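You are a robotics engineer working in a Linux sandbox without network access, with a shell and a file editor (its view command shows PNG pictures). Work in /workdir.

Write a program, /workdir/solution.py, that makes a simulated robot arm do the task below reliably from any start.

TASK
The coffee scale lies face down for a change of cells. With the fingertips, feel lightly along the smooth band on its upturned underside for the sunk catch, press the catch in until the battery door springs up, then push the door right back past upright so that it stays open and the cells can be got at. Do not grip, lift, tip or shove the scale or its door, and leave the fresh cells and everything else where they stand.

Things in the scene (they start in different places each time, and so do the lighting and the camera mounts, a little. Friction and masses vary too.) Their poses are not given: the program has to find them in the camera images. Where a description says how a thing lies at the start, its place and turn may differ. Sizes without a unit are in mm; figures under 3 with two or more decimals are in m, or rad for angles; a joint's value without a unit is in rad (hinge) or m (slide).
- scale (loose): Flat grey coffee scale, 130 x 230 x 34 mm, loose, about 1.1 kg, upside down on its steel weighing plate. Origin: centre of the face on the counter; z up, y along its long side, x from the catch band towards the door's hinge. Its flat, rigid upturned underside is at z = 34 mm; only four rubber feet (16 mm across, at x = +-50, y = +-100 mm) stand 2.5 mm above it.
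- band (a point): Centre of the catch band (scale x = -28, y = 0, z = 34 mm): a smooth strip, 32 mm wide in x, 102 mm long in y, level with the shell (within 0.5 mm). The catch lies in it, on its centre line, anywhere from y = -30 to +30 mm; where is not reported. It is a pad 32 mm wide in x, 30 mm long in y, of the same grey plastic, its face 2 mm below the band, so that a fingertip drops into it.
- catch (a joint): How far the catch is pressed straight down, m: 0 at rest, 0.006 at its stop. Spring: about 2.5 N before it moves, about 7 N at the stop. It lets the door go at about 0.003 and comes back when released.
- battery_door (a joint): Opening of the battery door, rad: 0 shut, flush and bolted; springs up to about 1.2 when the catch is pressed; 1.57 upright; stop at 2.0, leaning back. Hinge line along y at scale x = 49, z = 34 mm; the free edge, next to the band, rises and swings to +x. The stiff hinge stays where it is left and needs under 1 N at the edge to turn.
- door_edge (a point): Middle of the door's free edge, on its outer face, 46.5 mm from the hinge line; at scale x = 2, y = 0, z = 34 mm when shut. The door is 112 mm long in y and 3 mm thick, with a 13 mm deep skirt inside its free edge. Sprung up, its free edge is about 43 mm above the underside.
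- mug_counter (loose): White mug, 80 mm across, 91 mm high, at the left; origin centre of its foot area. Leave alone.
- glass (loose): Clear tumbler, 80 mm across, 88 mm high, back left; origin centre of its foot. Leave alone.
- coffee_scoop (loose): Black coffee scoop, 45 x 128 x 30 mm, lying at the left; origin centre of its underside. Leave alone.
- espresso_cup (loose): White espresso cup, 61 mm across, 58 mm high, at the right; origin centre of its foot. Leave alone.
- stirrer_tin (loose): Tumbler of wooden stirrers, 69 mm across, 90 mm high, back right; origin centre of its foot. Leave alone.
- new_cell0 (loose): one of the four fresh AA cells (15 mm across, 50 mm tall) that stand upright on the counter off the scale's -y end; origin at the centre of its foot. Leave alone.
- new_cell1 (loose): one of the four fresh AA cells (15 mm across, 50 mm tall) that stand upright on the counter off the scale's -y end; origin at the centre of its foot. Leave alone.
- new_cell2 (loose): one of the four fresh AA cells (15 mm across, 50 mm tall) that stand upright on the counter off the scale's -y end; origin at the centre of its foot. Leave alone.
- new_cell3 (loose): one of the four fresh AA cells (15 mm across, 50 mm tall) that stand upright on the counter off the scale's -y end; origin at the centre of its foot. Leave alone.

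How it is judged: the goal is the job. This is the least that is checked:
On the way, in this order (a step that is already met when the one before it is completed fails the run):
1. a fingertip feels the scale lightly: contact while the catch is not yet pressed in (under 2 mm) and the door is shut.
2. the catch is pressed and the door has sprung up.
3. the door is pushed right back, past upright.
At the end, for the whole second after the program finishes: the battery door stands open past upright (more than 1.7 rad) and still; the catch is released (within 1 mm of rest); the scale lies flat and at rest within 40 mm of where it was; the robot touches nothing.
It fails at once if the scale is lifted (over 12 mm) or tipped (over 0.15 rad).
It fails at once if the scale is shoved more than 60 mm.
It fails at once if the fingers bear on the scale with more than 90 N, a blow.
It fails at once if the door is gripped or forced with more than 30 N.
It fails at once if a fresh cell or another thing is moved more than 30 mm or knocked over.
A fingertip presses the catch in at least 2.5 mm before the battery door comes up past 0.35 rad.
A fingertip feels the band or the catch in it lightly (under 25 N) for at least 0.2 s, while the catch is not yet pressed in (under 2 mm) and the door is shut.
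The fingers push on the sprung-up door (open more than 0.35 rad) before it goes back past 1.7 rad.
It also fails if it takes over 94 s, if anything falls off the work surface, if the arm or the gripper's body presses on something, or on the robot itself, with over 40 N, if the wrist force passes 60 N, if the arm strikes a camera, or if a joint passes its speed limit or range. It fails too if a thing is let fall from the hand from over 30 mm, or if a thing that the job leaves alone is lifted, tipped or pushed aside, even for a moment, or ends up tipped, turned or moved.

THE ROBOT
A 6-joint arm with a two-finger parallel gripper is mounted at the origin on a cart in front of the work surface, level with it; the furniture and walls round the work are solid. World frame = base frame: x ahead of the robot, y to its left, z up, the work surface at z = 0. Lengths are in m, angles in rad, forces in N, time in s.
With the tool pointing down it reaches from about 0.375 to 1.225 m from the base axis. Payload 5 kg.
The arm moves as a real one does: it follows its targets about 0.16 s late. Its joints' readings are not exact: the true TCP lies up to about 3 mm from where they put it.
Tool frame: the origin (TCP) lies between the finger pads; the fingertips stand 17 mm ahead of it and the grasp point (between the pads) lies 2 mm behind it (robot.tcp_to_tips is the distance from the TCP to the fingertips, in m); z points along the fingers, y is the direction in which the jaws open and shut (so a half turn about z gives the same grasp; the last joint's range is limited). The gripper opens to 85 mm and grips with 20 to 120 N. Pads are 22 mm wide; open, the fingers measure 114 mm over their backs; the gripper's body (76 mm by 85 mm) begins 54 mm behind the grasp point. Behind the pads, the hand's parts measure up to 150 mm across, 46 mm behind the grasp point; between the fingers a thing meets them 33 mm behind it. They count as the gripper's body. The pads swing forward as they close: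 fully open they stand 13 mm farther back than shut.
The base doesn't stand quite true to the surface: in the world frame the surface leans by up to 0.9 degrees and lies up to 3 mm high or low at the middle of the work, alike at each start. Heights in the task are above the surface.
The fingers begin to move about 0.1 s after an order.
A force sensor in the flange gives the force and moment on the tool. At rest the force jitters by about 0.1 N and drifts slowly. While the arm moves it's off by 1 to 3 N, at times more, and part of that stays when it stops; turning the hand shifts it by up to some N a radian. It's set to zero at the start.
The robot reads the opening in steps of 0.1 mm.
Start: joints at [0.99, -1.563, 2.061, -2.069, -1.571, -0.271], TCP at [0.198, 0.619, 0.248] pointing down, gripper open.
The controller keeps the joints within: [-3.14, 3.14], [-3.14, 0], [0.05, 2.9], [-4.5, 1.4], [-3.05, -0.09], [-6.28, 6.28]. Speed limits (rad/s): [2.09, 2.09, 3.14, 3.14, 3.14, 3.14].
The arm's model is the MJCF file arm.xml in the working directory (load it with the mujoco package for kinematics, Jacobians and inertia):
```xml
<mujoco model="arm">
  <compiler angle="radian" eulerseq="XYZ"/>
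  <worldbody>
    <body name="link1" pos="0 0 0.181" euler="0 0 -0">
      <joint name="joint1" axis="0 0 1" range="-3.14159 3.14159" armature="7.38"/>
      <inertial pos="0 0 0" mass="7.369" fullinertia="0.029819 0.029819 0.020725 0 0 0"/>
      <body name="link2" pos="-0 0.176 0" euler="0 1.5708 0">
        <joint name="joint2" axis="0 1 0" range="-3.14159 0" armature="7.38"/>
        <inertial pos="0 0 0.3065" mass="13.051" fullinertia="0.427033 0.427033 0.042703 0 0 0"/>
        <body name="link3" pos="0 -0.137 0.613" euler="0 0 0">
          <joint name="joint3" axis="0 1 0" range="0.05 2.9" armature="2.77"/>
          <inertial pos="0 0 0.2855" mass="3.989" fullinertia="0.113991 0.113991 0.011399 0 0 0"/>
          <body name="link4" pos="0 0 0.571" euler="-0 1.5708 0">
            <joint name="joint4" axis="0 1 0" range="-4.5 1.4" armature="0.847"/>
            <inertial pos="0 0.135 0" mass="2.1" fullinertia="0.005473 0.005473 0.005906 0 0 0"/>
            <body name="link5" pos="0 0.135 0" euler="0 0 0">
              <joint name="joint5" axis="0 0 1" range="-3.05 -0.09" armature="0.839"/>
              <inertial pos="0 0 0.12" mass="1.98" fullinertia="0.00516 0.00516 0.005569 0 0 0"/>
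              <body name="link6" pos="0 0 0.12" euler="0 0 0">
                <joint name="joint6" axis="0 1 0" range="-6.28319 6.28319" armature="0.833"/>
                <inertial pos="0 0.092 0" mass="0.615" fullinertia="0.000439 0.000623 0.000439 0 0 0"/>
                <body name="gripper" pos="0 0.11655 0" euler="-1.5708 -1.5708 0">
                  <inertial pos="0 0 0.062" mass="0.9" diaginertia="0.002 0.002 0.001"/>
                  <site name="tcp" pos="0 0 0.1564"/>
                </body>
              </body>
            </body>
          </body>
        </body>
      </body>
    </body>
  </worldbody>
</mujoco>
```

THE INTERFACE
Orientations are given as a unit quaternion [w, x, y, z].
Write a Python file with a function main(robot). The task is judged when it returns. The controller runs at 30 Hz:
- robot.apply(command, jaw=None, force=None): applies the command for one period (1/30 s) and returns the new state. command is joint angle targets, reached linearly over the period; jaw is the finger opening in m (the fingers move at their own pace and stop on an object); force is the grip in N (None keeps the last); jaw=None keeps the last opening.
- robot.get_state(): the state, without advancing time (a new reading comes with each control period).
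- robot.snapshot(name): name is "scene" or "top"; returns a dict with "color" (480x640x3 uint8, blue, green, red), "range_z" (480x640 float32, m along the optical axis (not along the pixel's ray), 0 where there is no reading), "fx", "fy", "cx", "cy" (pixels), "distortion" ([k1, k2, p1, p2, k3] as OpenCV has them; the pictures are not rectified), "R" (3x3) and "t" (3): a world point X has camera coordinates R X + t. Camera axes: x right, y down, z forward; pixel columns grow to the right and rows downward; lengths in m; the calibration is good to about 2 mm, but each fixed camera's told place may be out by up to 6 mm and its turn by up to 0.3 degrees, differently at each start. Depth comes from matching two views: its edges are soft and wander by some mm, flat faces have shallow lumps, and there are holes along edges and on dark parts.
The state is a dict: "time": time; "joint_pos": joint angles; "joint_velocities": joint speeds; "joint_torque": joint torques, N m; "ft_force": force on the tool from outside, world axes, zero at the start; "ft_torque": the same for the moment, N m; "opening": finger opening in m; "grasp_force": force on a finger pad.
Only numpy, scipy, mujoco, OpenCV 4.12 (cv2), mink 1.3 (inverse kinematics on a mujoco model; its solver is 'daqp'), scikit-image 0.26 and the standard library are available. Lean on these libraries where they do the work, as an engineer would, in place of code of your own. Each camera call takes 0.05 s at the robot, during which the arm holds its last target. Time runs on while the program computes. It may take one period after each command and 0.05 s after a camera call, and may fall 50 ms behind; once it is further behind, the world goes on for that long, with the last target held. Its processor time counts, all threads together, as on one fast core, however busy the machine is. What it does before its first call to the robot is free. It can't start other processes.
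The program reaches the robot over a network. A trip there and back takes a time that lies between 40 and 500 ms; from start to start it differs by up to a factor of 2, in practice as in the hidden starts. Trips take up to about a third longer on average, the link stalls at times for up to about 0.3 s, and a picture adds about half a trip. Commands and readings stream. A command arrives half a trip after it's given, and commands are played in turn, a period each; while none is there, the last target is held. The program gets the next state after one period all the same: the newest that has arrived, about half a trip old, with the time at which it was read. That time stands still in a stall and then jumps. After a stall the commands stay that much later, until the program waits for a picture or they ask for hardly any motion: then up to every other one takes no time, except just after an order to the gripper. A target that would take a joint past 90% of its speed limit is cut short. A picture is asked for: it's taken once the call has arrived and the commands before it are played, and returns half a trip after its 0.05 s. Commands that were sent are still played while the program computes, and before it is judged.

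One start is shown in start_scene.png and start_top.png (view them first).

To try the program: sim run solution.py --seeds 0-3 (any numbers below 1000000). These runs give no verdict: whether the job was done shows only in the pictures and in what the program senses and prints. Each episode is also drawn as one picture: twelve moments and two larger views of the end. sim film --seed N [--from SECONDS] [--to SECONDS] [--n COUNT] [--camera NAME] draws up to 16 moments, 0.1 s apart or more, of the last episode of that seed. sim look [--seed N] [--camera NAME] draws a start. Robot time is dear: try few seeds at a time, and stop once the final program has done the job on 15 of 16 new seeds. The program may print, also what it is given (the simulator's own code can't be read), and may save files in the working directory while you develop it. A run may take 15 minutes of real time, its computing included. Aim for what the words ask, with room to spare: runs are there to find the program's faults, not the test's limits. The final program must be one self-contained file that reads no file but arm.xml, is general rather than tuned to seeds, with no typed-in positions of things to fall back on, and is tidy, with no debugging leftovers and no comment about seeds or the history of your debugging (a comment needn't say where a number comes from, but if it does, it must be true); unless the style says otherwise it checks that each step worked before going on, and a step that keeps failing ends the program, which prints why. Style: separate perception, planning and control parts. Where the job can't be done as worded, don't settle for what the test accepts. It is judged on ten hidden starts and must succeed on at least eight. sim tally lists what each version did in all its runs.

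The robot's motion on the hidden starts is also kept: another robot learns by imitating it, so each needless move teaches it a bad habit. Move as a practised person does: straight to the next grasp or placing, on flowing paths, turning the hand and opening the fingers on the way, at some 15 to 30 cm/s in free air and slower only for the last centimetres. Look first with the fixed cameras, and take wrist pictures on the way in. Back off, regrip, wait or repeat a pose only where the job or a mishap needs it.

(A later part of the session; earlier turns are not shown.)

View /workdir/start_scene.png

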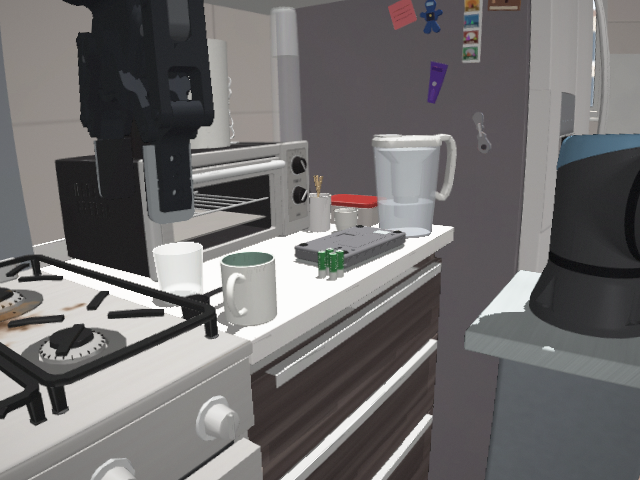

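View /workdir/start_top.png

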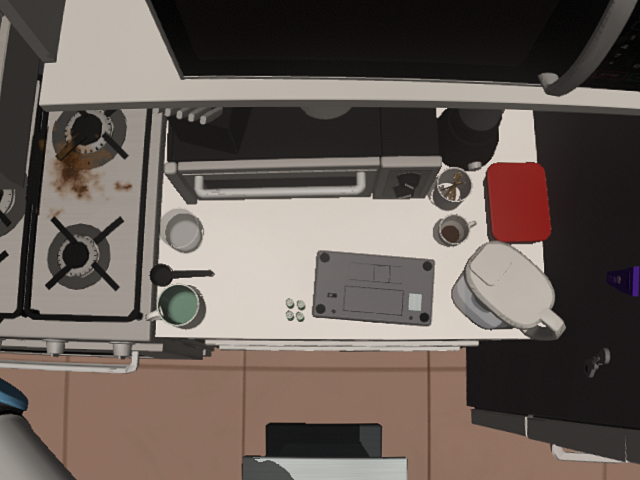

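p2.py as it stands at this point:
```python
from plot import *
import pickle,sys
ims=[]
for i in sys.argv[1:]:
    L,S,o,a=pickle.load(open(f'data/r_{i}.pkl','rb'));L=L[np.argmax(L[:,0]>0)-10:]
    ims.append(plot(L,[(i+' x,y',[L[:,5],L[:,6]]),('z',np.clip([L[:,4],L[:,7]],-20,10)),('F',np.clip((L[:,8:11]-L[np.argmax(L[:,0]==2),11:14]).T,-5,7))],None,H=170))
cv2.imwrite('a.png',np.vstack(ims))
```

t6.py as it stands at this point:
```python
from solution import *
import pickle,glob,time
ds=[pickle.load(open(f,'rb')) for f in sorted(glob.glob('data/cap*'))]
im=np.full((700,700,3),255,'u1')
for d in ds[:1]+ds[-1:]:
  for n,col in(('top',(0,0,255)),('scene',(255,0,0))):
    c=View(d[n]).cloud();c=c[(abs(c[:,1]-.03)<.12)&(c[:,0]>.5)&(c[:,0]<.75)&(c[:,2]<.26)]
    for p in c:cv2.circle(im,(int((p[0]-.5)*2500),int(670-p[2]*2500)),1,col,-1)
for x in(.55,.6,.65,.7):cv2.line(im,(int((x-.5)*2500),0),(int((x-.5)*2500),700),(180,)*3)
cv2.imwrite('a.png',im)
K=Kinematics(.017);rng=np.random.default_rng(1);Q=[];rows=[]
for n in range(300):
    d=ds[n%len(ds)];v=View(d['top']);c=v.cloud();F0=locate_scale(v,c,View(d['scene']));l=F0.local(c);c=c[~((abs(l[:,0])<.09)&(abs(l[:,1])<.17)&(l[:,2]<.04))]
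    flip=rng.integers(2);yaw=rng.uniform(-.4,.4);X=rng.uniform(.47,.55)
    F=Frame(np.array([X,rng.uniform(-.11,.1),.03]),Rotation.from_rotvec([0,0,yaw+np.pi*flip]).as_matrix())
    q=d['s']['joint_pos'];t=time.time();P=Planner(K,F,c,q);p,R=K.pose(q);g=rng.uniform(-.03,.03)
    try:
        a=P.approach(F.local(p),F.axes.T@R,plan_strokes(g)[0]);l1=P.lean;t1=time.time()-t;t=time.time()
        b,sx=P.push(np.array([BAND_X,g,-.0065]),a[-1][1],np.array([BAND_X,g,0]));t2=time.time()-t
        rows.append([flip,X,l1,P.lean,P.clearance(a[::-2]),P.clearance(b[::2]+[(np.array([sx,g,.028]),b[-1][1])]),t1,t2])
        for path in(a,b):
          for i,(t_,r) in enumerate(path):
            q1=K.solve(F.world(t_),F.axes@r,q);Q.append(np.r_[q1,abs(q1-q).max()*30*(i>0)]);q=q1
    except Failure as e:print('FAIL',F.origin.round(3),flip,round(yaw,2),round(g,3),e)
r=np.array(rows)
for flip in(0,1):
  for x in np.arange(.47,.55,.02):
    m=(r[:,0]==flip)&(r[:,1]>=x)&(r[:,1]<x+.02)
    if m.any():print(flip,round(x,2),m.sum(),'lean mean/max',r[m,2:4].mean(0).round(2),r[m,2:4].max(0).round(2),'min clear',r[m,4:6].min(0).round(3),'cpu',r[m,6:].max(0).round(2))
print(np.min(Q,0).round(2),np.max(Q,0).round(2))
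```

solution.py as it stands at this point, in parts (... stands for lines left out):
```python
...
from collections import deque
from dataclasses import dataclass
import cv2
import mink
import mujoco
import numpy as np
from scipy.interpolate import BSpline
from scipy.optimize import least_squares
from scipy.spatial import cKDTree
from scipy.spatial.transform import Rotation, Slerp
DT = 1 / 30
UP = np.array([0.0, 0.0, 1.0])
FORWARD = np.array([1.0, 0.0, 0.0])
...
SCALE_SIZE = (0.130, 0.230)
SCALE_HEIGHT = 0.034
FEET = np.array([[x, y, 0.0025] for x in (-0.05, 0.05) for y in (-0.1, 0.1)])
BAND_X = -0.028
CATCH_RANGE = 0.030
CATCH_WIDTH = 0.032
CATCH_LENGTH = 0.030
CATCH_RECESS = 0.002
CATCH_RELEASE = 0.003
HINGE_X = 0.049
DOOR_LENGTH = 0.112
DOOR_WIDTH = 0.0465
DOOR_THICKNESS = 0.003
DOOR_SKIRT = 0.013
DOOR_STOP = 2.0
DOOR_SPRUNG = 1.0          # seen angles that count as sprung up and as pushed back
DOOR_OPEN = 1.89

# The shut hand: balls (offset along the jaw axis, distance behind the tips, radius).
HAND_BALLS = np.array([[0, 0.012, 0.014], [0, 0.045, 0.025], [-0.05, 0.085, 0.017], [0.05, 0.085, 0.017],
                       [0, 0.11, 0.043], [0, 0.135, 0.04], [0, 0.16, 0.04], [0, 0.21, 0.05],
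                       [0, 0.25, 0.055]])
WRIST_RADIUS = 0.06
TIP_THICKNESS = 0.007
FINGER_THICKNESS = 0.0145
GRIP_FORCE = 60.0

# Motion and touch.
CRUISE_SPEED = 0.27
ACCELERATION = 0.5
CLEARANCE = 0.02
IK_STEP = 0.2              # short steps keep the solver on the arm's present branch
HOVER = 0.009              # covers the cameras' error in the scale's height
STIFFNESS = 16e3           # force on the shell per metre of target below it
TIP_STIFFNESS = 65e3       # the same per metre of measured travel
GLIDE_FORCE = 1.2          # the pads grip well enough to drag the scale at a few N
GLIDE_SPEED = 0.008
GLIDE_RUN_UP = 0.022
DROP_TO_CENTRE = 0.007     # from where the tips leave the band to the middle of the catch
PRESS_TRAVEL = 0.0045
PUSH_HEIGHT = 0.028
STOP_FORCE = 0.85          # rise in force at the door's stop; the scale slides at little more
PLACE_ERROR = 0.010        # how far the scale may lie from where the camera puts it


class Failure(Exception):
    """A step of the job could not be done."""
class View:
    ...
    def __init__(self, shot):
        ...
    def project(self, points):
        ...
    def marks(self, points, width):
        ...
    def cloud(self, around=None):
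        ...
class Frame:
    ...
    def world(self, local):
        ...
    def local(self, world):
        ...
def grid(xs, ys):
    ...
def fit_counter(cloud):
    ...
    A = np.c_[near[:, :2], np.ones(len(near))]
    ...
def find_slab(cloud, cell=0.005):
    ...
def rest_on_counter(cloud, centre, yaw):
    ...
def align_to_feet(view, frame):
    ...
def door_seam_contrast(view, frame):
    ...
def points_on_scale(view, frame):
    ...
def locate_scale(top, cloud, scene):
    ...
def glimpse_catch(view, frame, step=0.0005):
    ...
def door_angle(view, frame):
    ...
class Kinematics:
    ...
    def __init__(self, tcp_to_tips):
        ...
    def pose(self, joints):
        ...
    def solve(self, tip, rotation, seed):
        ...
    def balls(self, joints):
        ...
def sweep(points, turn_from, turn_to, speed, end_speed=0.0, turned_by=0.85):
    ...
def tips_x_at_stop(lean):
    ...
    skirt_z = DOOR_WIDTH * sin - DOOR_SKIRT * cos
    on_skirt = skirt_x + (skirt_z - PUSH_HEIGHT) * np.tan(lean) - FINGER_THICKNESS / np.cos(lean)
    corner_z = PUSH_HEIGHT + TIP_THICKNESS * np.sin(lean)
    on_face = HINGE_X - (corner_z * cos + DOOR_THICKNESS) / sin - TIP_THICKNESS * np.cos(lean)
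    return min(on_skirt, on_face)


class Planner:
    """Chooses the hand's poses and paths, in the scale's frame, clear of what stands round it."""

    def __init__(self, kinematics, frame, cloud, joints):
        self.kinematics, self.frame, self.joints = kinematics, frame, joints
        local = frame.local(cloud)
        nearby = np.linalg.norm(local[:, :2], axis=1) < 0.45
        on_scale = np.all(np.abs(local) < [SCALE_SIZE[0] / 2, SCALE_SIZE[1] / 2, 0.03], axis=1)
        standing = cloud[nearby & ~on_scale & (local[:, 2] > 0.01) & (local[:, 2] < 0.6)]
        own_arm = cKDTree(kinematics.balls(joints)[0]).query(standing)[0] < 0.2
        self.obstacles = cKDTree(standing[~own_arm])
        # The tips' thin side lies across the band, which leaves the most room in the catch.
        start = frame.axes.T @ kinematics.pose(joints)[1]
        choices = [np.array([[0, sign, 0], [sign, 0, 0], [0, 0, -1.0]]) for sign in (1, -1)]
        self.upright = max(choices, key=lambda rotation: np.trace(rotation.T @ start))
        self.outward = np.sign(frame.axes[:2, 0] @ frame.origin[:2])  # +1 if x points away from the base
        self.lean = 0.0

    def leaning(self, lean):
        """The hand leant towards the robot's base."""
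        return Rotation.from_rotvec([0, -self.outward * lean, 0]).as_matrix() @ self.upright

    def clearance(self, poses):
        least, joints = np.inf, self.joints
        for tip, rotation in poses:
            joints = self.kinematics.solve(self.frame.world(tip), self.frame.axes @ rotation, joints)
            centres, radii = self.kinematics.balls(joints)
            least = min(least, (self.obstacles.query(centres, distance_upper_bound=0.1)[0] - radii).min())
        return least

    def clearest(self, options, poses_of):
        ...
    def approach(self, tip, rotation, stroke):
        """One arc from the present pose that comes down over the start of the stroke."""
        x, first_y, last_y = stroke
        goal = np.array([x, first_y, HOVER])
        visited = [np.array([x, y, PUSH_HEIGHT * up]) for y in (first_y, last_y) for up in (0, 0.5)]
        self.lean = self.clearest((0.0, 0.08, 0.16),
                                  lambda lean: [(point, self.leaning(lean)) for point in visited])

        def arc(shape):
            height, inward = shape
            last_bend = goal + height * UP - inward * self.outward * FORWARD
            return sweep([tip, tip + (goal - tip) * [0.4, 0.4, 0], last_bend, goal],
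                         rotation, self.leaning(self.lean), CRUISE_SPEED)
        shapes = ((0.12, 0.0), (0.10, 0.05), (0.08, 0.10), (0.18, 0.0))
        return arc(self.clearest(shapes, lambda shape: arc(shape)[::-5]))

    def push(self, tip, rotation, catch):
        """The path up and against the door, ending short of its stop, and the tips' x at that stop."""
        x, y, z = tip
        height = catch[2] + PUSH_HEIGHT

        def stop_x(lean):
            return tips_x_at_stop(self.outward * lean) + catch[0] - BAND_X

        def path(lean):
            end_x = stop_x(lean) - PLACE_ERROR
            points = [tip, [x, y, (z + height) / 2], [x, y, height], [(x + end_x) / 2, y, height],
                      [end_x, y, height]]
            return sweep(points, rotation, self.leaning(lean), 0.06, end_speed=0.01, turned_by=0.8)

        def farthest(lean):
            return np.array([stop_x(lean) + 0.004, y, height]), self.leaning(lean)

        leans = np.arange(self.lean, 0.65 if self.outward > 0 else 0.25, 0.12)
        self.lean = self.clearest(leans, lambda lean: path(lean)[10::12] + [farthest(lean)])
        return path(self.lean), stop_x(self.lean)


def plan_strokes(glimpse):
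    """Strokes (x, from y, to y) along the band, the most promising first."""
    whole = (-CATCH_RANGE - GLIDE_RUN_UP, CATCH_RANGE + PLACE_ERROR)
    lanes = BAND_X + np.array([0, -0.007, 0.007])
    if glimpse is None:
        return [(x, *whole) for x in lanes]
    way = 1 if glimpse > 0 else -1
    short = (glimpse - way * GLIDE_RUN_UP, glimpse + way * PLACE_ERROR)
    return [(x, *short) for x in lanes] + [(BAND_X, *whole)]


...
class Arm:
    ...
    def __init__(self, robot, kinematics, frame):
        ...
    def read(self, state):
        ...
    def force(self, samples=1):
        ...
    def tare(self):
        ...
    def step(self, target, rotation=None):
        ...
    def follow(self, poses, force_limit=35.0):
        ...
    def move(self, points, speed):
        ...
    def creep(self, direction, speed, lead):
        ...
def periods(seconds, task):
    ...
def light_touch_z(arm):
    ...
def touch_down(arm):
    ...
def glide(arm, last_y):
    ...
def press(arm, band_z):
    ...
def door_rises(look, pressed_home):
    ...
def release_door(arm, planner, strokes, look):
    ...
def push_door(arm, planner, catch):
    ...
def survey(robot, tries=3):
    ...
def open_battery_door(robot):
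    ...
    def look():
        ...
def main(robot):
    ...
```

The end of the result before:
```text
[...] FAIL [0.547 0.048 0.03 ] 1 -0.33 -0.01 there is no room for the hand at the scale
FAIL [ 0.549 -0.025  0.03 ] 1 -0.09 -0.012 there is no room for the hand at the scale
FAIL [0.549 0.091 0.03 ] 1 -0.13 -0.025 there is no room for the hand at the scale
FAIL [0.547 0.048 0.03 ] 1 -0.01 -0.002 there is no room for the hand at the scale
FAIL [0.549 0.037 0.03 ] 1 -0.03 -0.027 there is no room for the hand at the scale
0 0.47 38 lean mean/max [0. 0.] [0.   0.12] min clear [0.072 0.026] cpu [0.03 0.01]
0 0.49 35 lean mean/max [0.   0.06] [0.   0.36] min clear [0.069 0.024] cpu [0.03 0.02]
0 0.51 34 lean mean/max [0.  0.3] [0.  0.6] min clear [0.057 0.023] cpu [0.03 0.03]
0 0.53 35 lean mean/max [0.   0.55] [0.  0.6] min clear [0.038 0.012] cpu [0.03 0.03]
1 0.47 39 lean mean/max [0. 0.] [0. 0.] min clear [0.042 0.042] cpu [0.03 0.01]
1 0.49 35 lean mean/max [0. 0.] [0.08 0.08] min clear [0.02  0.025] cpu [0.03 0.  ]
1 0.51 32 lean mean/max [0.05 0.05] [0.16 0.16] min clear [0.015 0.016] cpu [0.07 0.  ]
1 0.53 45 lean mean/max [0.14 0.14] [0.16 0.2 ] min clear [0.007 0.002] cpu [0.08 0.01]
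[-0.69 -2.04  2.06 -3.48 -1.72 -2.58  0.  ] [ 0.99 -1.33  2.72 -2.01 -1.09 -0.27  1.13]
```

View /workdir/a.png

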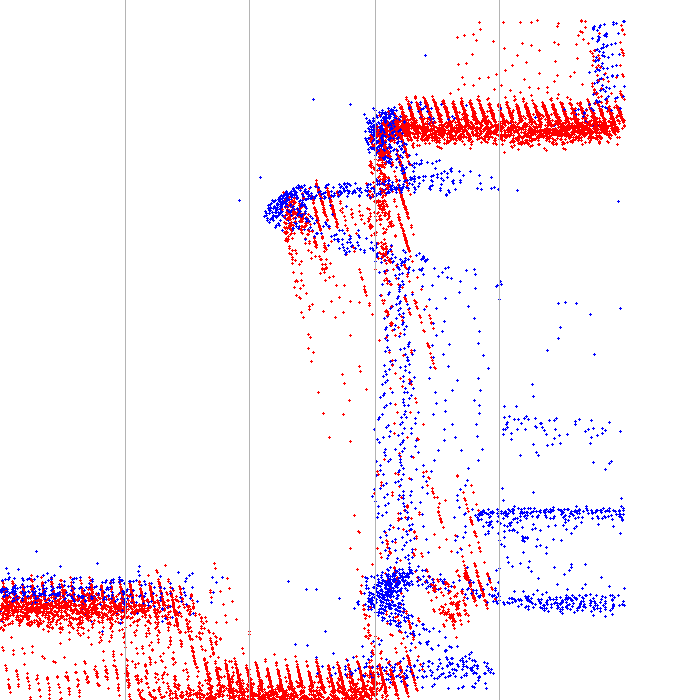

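```bash
cd /workdir; python3 - <<'E'
s=open('solution.py').read()
def rep(a,b):
    global s
    assert a in s,a
    s=s.replace(a,b)
rep('''        self.obstacles = cKDTree(standing[~own_arm])
''','''        stray = cKDTree(standing).query(standing, k=[6])[0][:, 0] > 0.01  # soft edges trail lone points
        self.obstacles = cKDTree(standing[~own_arm & ~stray])
''')
open('solution.py','w').write(s)
E
python3 t6.py; cat solution.py wrap.py > dev.py
(cat solution.py wrap.py; echo '
_cs=Planner.clearest
Planner.clearest=lambda s,o,p: o[-1] if isinstance(o,np.ndarray) else _cs(s,o,p)') > f4.py
(sim run dev.py --seeds 306; sim run f4.py --seeds 6) | grep -v -e Warn -e "print(" | tee o.txt; python3 p2.py $(awk '$1=="id"{print $2}' o.txt | head -3)
```

View /workdir/a.png

```text
0 0.47 38 lean mean/max [0. 0.] [0. 0.] min clear [0.08 0.03] cpu [0.06 0.01]
0 0.49 35 lean mean/max [0.   0.01] [0.   0.24] min clear [0.071 0.024] cpu [0.06 0.01]
0 0.51 34 lean mean/max [0.   0.16] [0.  0.6] min clear [0.057 0.023] cpu [0.06 0.03]
0 0.53 35 lean mean/max [0.  0.5] [0.  0.6] min clear [0.041 0.02 ] cpu [0.06 0.03]
1 0.47 39 lean mean/max [0. 0.] [0. 0.] min clear [0.044 0.051] cpu [0.07 0.01]
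1 0.49 35 lean mean/max [0. 0.] [0. 0.] min clear [0.025 0.035] cpu [0.06 0.01]
1 0.51 32 lean mean/max [0.01 0.01] [0.08 0.08] min clear [0.019 0.022] cpu [0.07 0.01]
1 0.53 52 lean mean/max [0.1 0.1] [0.16 0.16] min clear [0.018 0.013] cpu [0.11 0.01]
[-0.66 -2.04  2.06 -3.48 -1.71 -2.58  0.  ] [ 0.99 -1.33  2.71 -2.01 -1.09 -0.27  1.13]
seed 306: ran (23.05 s, 0.06 s of it while the program computed)
  peaks (forces smoothed over 0.04 s; joint_speed as a share of its limit): {'wrist_N': 10.33, 'joint_speed': 0.44}
  printed:
    glimpse_catch 0.0285  
     clear 0.016 clear 0.027 clear 0.011 clear 0.025touch_down None t=7.67 [-28.16   6.56   1.56]
    glide 0.0016 t=11.42 [-28.    29.42   0.69]
    press 1 t=12.61 [-28.07  29.43  -4.22]
    door_angle 0.86 t=12.61 
    door_angle 1.16 t=12.61 
     clear 0.029push_door 1 t=18.79 [30.76 29.47 40.09]
    door_angle 1.94 t=18.79 
    The battery door stands open.
    lean 5.0 xmax 50.4
    scale [0.542 0.018 0.03 ] yaw -177.0 t0 0.5167
    MOVED [ 7.   0.7 -0. ] -1.4
    id 11323
seed 306 drawn, picture: /workdir/pics/film_56_306.png
1 run
seed 6: ran (20.92 s)
  peaks (forces smoothed over 0.04 s; joint_speed as a share of its limit): {'wrist_N': 16.32, 'joint_speed': 0.58}
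  printed:
    glimpse_catch 0.029  
     clear inf clear 0.080touch_down None t=7.71 [-27.86   6.93   0.09]
    glide 0.0 t=11.01 [-28.    28.84  -0.84]
    press 1 t=12.14 [-27.95  28.87  -5.75]
    door_angle 0.74 t=12.14 
    door_angle 1.1 t=12.14 
    push_door 1 t=16.92 [24.14 28.76 59.68]
    door_angle 2.1 t=16.92 
    The battery door stands open.
    lean 34.0 xmax 52.1
    scale [0.515 0.046 0.031] yaw 11.0 t0 0.4083
    MOVED [ 1.1  0.3 -0. ] -0.1
    id 2907
seed 6 drawn, picture: /workdir/pics/film_57_6.png
1 run
```

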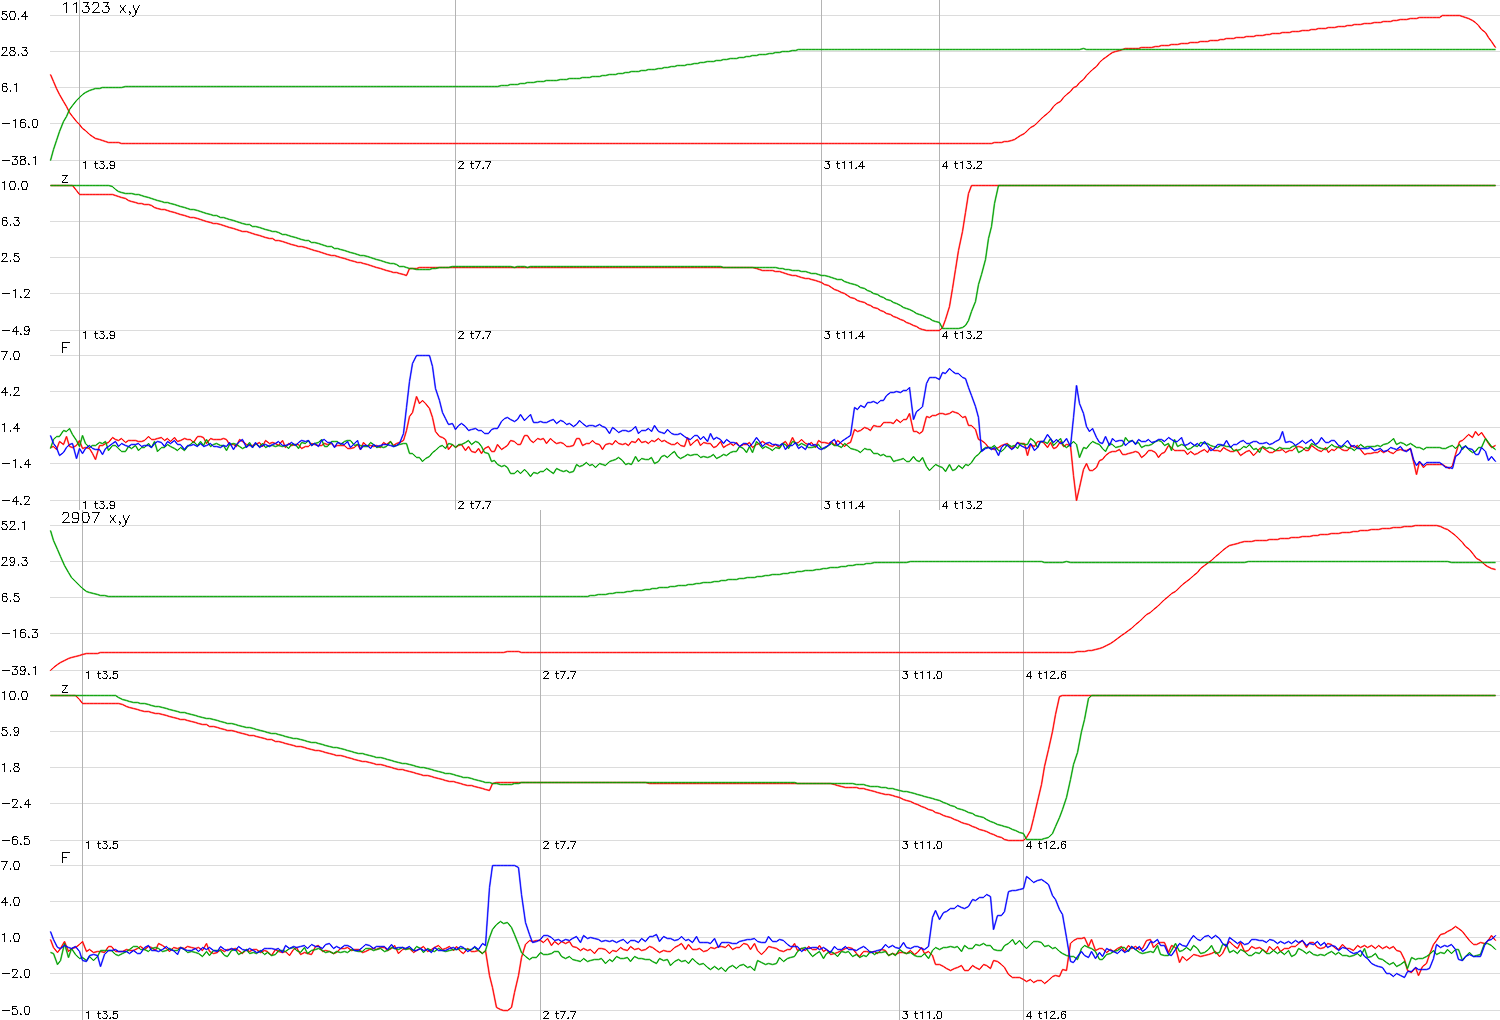

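```bash
cd /workdir; python3 - <<'E'
s=open('solution.py').read()
def cut(a,b,new):
    global s
    i=s.index(a);j=s.index(b,i);s=s[:i]+new+s[j:]
def rep(a,b):
    global s
    assert a in s,a
    s=s.replace(a,b)
rep('PUSH_HEIGHT = 0.028','PUSH_HEIGHT = 0.032')
rep('''and the tips' x at that stop."""
        x, y, z = tip
        height = catch[2] + PUSH_HEIGHT
''','''and the tips' x at that stop.

        The tips climb as they meet the door, like its skirt: a level push jams it by friction."""
        x, y, _ = tip
        low, height = catch[2] + 0.007, catch[2] + PUSH_HEIGHT
''')
cut('            end_x = stop_x(lean) - PLACE','            return sweep(points','''            run = stop_x(lean) - PLACE_ERROR - x
            points = [tip] + [[x + share * run, y, z] for share, z in
                              ((0, low), (0.3, low), (0.48, low), (0.88, height), (1, height))]
''')
rep('''        visited = [np.array([x, y, PUSH_HEIGHT * up]) for y in (first_y, last_y) for up in (0, 0.5)]
''','''        visited = [np.array([x, y, z]) for y in (first_y, last_y) for z in (0, HOVER)]
''')
open('solution.py','w').write(s)
E
python3 - <<'E'
from solution import *
K=Kinematics(.017);q=np.array([0.99,-1.563,2.061,-2.069,-1.571,-0.271]);F=Frame(np.array([.5,0,.03]),np.eye(3));P=Planner(K,F,np.random.rand(50,3)*.01+[.8,.2,.05],q)
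b,sx=P.push(np.array([BAND_X,0,-.0065]),P.upright,np.array([BAND_X,0,0]));p=np.array([t for t,r in b])*1e3;d=np.diff(p,axis=0)
print(sx,np.c_[p[1:,[0,2]],np.degrees(np.arctan2(d[:,2],d[:,0]))][::2].round(0).tolist())
E
python3 t6.py; cat solution.py wrap.py > dev.py; (cat solution.py wrap.py; tail -2 f4.py) > f4b.py
(sim run dev.py --seeds 306; sim run dev.py --seeds 7; sim run f4b.py --seeds 6) | grep -v -e Warn -e "print(" > o.txt;grep -e ran -e MOVED -e stands -e Stopped -e door_a -e lean o.txt; python3 p2.py $(awk '$1=="id"{print $2}' o.txt | head -3)
```

View /workdir/a.png

```text
0.04202996135070826 [[-28.0, -5.0, 89.0], [-28.0, -2.0, 82.0], [-26.0, 1.0, 68.0], [-24.0, 4.0, 45.0], [-20.0, 6.0, 21.0], [-17.0, 7.0, 7.0], [-13.0, 7.0, 0.0], [-9.0, 7.0, 2.0], [-5.0, 8.0, 12.0], [-1.0, 9.0, 24.0], [2.0, 11.0, 33.0], [5.0, 14.0, 38.0], [8.0, 16.0, 41.0], [11.0, 19.0, 41.0], [14.0, 21.0, 41.0], [17.0, 24.0, 40.0], [20.0, 26.0, 38.0], [24.0, 29.0, 35.0], [27.0, 31.0, 29.0], [30.0, 32.0, 17.0], [32.0, 32.0, 3.0]]
0 0.47 38 lean mean/max [0. 0.] [0. 0.] min clear [0.08 0.03] cpu [0.07 0.01]
0 0.49 35 lean mean/max [0.   0.02] [0.   0.36] min clear [0.071 0.027] cpu [0.07 0.02]
0 0.51 34 lean mean/max [0.  0.2] [0.  0.6] min clear [0.057 0.025] cpu [0.06 0.03]
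0 0.53 35 lean mean/max [0.   0.52] [0.  0.6] min clear [0.041 0.022] cpu [0.07 0.03]
1 0.47 39 lean mean/max [0. 0.] [0. 0.] min clear [0.044 0.059] cpu [0.07 0.01]
1 0.49 35 lean mean/max [0. 0.] [0. 0.] min clear [0.025 0.035] cpu [0.07 0.01]
1 0.51 32 lean mean/max [0.01 0.01] [0.08 0.08] min clear [0.019 0.024] cpu [0.08 0.01]
1 0.53 52 lean mean/max [0.1 0.1] [0.16 0.16] min clear [0.018 0.018] cpu [0.11 0.01]
[-0.66 -2.04  2.06 -3.49 -1.72 -2.58  0.  ] [ 0.99 -1.33  2.72 -2.01 -1.1  -0.27  1.27]
seed 306: ran (22.02 s, 0.06 s of it while the program computed)
    door_angle 0.86 t=12.61 
    door_angle 1.16 t=12.61 
    door_angle 1.94 t=17.78 
    The battery door stands open.
    lean 5.0 xmax 44.9
    MOVED [ 1.6  0.3 -0. ] -0.3
seed 7: ran (20.03 s)
    door_angle 0.68 t=11.28 
    door_angle 1.16 t=11.28 
    door_angle 2.0 t=16.14 
    The battery door stands open.
    lean 0.0 xmax 42.5
    MOVED [ 1.4  0.1 -0. ] 0.1
seed 6: ran (20.91 s)
    door_angle 0.74 t=12.14 
    door_angle 1.1 t=12.14 
    door_angle 2.14 t=16.98 
    The battery door stands open.
    lean 34.0 xmax 51.4
    MOVED [ 1.2  0.1 -0. ] -0.3
```

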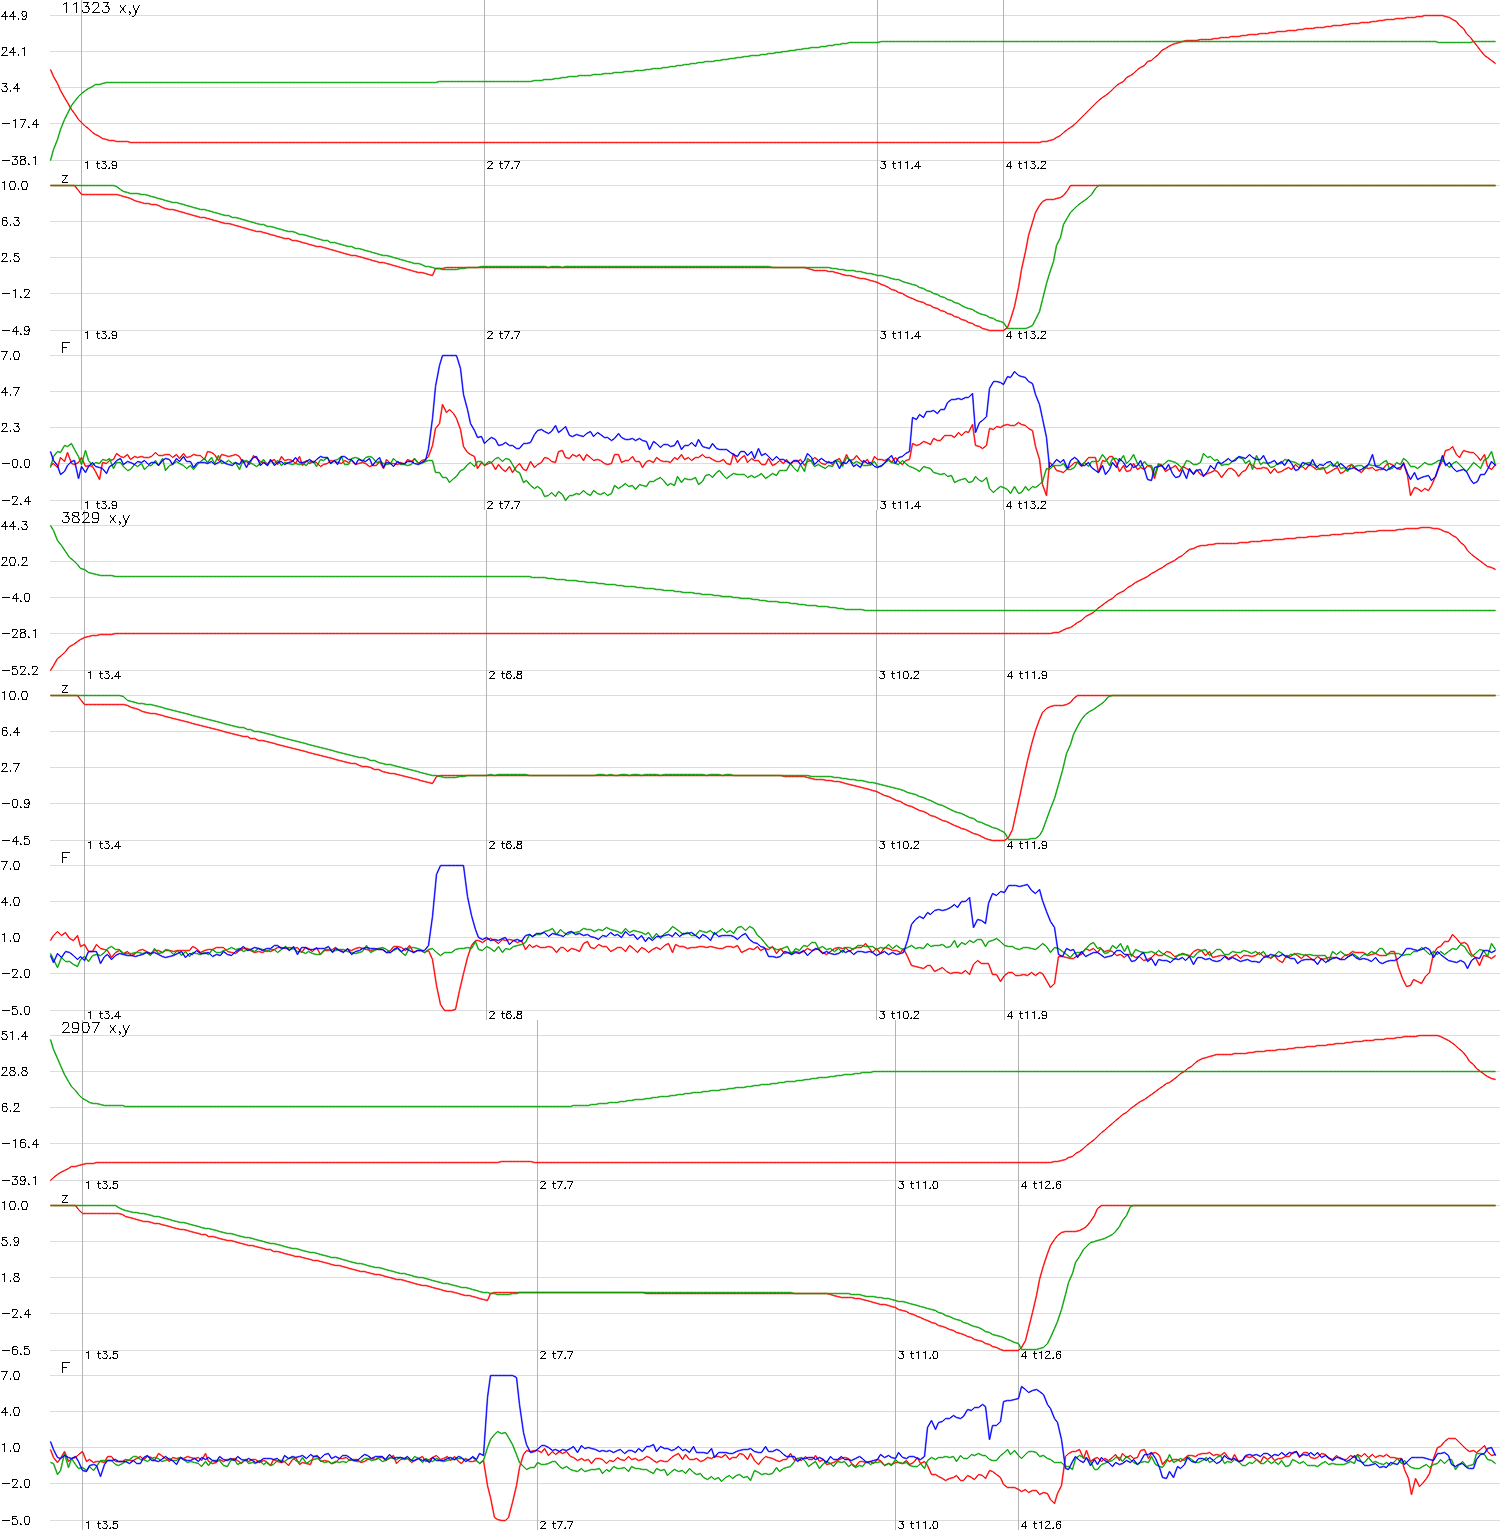

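```bash
cd /workdir; python3 - <<'E'
s=open('solution.py').read()
def cut(a,b,new):
    global s
    i=s.index(a);j=s.index(b,i);s=s[:i]+new+s[j:]
def rep(a,b):
    global s
    assert a in s,a
    s=s.replace(a,b)
rep('PUSH_HEIGHT = 0.032','PUSH_HEIGHT = 0.036')
rep('TIP_THICKNESS = 0.007\nFINGER_THICKNESS = 0.0145\n','PAD_HALF_WIDTH = 0.011\n')
rep('ACCELERATION = 0.5\n','TURN_SPEED = 1.8\nACCELERATION = 0.5\n')
cut('def sweep','class Planner','''def sweep(points, turn_from, turn_to, speed, end_speed=0.0, turning=(0.0, 0.95)):
    """Poses, one per period, along the smooth curve that these control points shape.

    The hand turns over the share of the curve's length that `turning` gives."""
    degree = min(3, len(points) - 1)
    knots = np.r_[[0] * degree, np.linspace(0, 1, len(points) - degree + 1), [1] * degree]
    curve = BSpline(knots, np.array(points), degree)(np.linspace(0, 1, 400))
    s = np.r_[0, np.cumsum(np.linalg.norm(np.diff(curve, axis=0), axis=1))]
    u = np.interp(s / s[-1], turning, (0, 1))
    turned = u * u * (3 - 2 * u)
    angle = Rotation.from_matrix(turn_from.T @ turn_to).magnitude()
    v = np.sqrt(np.minimum(2 * ACCELERATION * s, 2 * ACCELERATION * (s[-1] - s) + end_speed ** 2))
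    v = np.minimum(v, speed)
    durations = np.hypot(2 * np.diff(s) / (v[1:] + v[:-1]), np.diff(turned) * angle / TURN_SPEED)
    t = np.r_[0, np.cumsum(durations)]
    times = np.linspace(0, t[-1], int(np.ceil(t[-1] / DT)) + 1)[1:]
    tips = np.column_stack([np.interp(times, t, coordinate) for coordinate in curve.T])
    turns = Slerp([0, 1], Rotation.from_matrix([turn_from, turn_to]))(np.interp(times, t, turned))
    return list(zip(tips, turns.as_matrix()))


def tips_at_stop(lean):
    """The tips' x and z when the door meets its stop, the pads' leading edge at PUSH_HEIGHT."""
    sin, cos = np.sin(DOOR_STOP), np.cos(DOOR_STOP)
    skirt_x = HINGE_X - DOOR_WIDTH * cos - DOOR_SKIRT * sin
    skirt_z = DOOR_WIDTH * sin - DOOR_SKIRT * cos
    edge_x = skirt_x + (skirt_z - PUSH_HEIGHT) * np.tan(lean)
    return edge_x - PAD_HALF_WIDTH * np.cos(lean), PUSH_HEIGHT - PAD_HALF_WIDTH * np.sin(lean)


''')
rep('DOOR_THICKNESS = 0.003\n','')
cut("        # The tips' thin side",'    def clearance','''        # Feeling, the tips' thin side lies across the band, which leaves the most room in the catch.
        # Pushing, the pads' edges face the door, so that they meet it and not the fingers' linkage.
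        start = frame.axes.T @ kinematics.pose(joints)[1]
        self.feeling, self.pushing = (
            max(rotation, rotation * [-1, -1, 1], key=lambda r: np.trace(r.T @ start))
            for rotation in (np.array([[0, 1, 0], [1, 0, 0], [0, 0, -1.0]]), np.diag([1, -1, -1.0])))
        self.outward = np.sign(frame.axes[:2, 0] @ frame.origin[:2])  # +1 if x points away from the base
        self.lean = 0.0

    def leaning(self, upright, lean):
        """The upright hand leant towards the robot's base."""
        return Rotation.from_rotvec([0, -self.outward * lean, 0]).as_matrix() @ upright

''')
rep('[(point, self.leaning(lean)) for','[(point, self.leaning(self.feeling, lean)) for')
rep('self.leaning(self.lean), CRUISE','self.leaning(self.feeling, self.lean), CRUISE')
cut('        x, y, _ = tip\n','\n\ndef plan_strokes','''        x, y, z = tip

        def stop(lean):
            stop_x, stop_z = tips_at_stop(self.outward * lean)
            return np.array([stop_x - BAND_X + catch[0], y, stop_z + catch[2]])

        def path(lean):
            run, height = stop(lean)[0] - PLACE_ERROR - x, stop(lean)[2]
            low = height - 0.023
            bends = ((0, (z + low) / 2), (0, low), (0.25, low), (0.42, low), (0.86, height), (1, height))
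            return sweep([tip] + [[x + share * run, y, up] for share, up in bends], rotation,
                         self.leaning(self.pushing, lean), 0.07, end_speed=0.01, turning=(0.09, 0.45))

        def visited(lean):
            return path(lean)[5::10] + [(stop(lean) + 0.004 * FORWARD, self.leaning(self.pushing, lean))]

        self.lean = self.clearest(np.arange(self.lean, 0.5 if self.outward > 0 else 0.25, 0.12), visited)
        return path(self.lean), stop(self.lean)[0]
''')
open('solution.py','w').write(s)
E
python3 - <<'E'
from solution import *
K=Kinematics(.017);q=np.array([0.99,-1.563,2.061,-2.069,-1.571,-0.271]);F=Frame(np.array([.5,0,.03]),np.eye(3));P=Planner(K,F,np.random.rand(50,3)*.01+[.8,.2,.05],q)
b,sx=P.push(np.array([BAND_X,0,-.0065]),P.feeling,np.array([BAND_X,0,0]));p=np.array([t for t,r in b])*1e3;d=np.diff(p,axis=0)
a=[np.degrees(Rotation.from_matrix(r.T@P.feeling).magnitude()) for t,r in b]
print(sx,len(b),np.c_[p[1:,[0,2]],np.degrees(np.arctan2(d[:,2],d[:,0])),a[1:]][::2].round(0).tolist())
E
sed -i 's/np.array(\[sx,g,.028\])/np.r_[sx,b[-1][0][1:]]/' t6.py; python3 t6.py
```

```text
0.04552996135070826 58 [[-28.0, -5.0, 90.0, 0.0], [-28.0, -2.0, 90.0, 0.0], [-28.0, 2.0, 88.0, 0.0], [-28.0, 6.0, 83.0, 5.0], [-27.0, 8.0, 75.0, 11.0], [-26.0, 9.0, 62.0, 17.0], [-25.0, 11.0, 44.0, 23.0], [-24.0, 12.0, 29.0, 30.0], [-22.0, 12.0, 19.0, 36.0], [-21.0, 12.0, 13.0, 43.0], [-20.0, 13.0, 8.0, 49.0], [-18.0, 13.0, 5.0, 55.0], [-17.0, 13.0, 3.0, 62.0], [-15.0, 13.0, 1.0, 68.0], [-13.0, 13.0, 0.0, 74.0], [-11.0, 13.0, 1.0, 81.0], [-9.0, 13.0, 5.0, 86.0], [-5.0, 14.0, 15.0, 90.0], [-1.0, 16.0, 26.0, 90.0], [3.0, 18.0, 31.0, 90.0], [7.0, 21.0, 34.0, 90.0], [10.0, 23.0, 35.0, 90.0], [14.0, 26.0, 35.0, 90.0], [18.0, 28.0, 34.0, 90.0], [22.0, 31.0, 31.0, 90.0], [26.0, 33.0, 28.0, 90.0], [30.0, 35.0, 22.0, 90.0], [34.0, 36.0, 11.0, 90.0], [36.0, 36.0, 2.0, 90.0]]
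0 0.47 38 lean mean/max [0. 0.] [0. 0.] min clear [0.08  0.036] cpu [0.06 0.01]
0 0.49 35 lean mean/max [0.   0.01] [0.   0.12] min clear [0.071 0.027] cpu [0.07 0.01]
0 0.51 34 lean mean/max [0.   0.12] [0.   0.36] min clear [0.057 0.024] cpu [0.07 0.03]
0 0.53 35 lean mean/max [0.   0.33] [0.   0.48] min clear [0.041 0.024] cpu [0.06 0.03]
1 0.47 39 lean mean/max [0. 0.] [0. 0.] min clear [0.044 0.057] cpu [0.06 0.01]
1 0.49 35 lean mean/max [0. 0.] [0. 0.] min clear [0.025 0.035] cpu [0.06 0.01]
1 0.51 32 lean mean/max [0.01 0.01] [0.08 0.08] min clear [0.018 0.023] cpu [0.07 0.01]
1 0.53 52 lean mean/max [0.1 0.1] [0.16 0.16] min clear [0.018 0.017] cpu [0.11 0.01]
[-0.66 -2.04  2.06 -3.3  -1.75 -3.42  0.  ] [ 0.99 -1.38  2.67 -2.01 -1.19  0.14  1.76]
```

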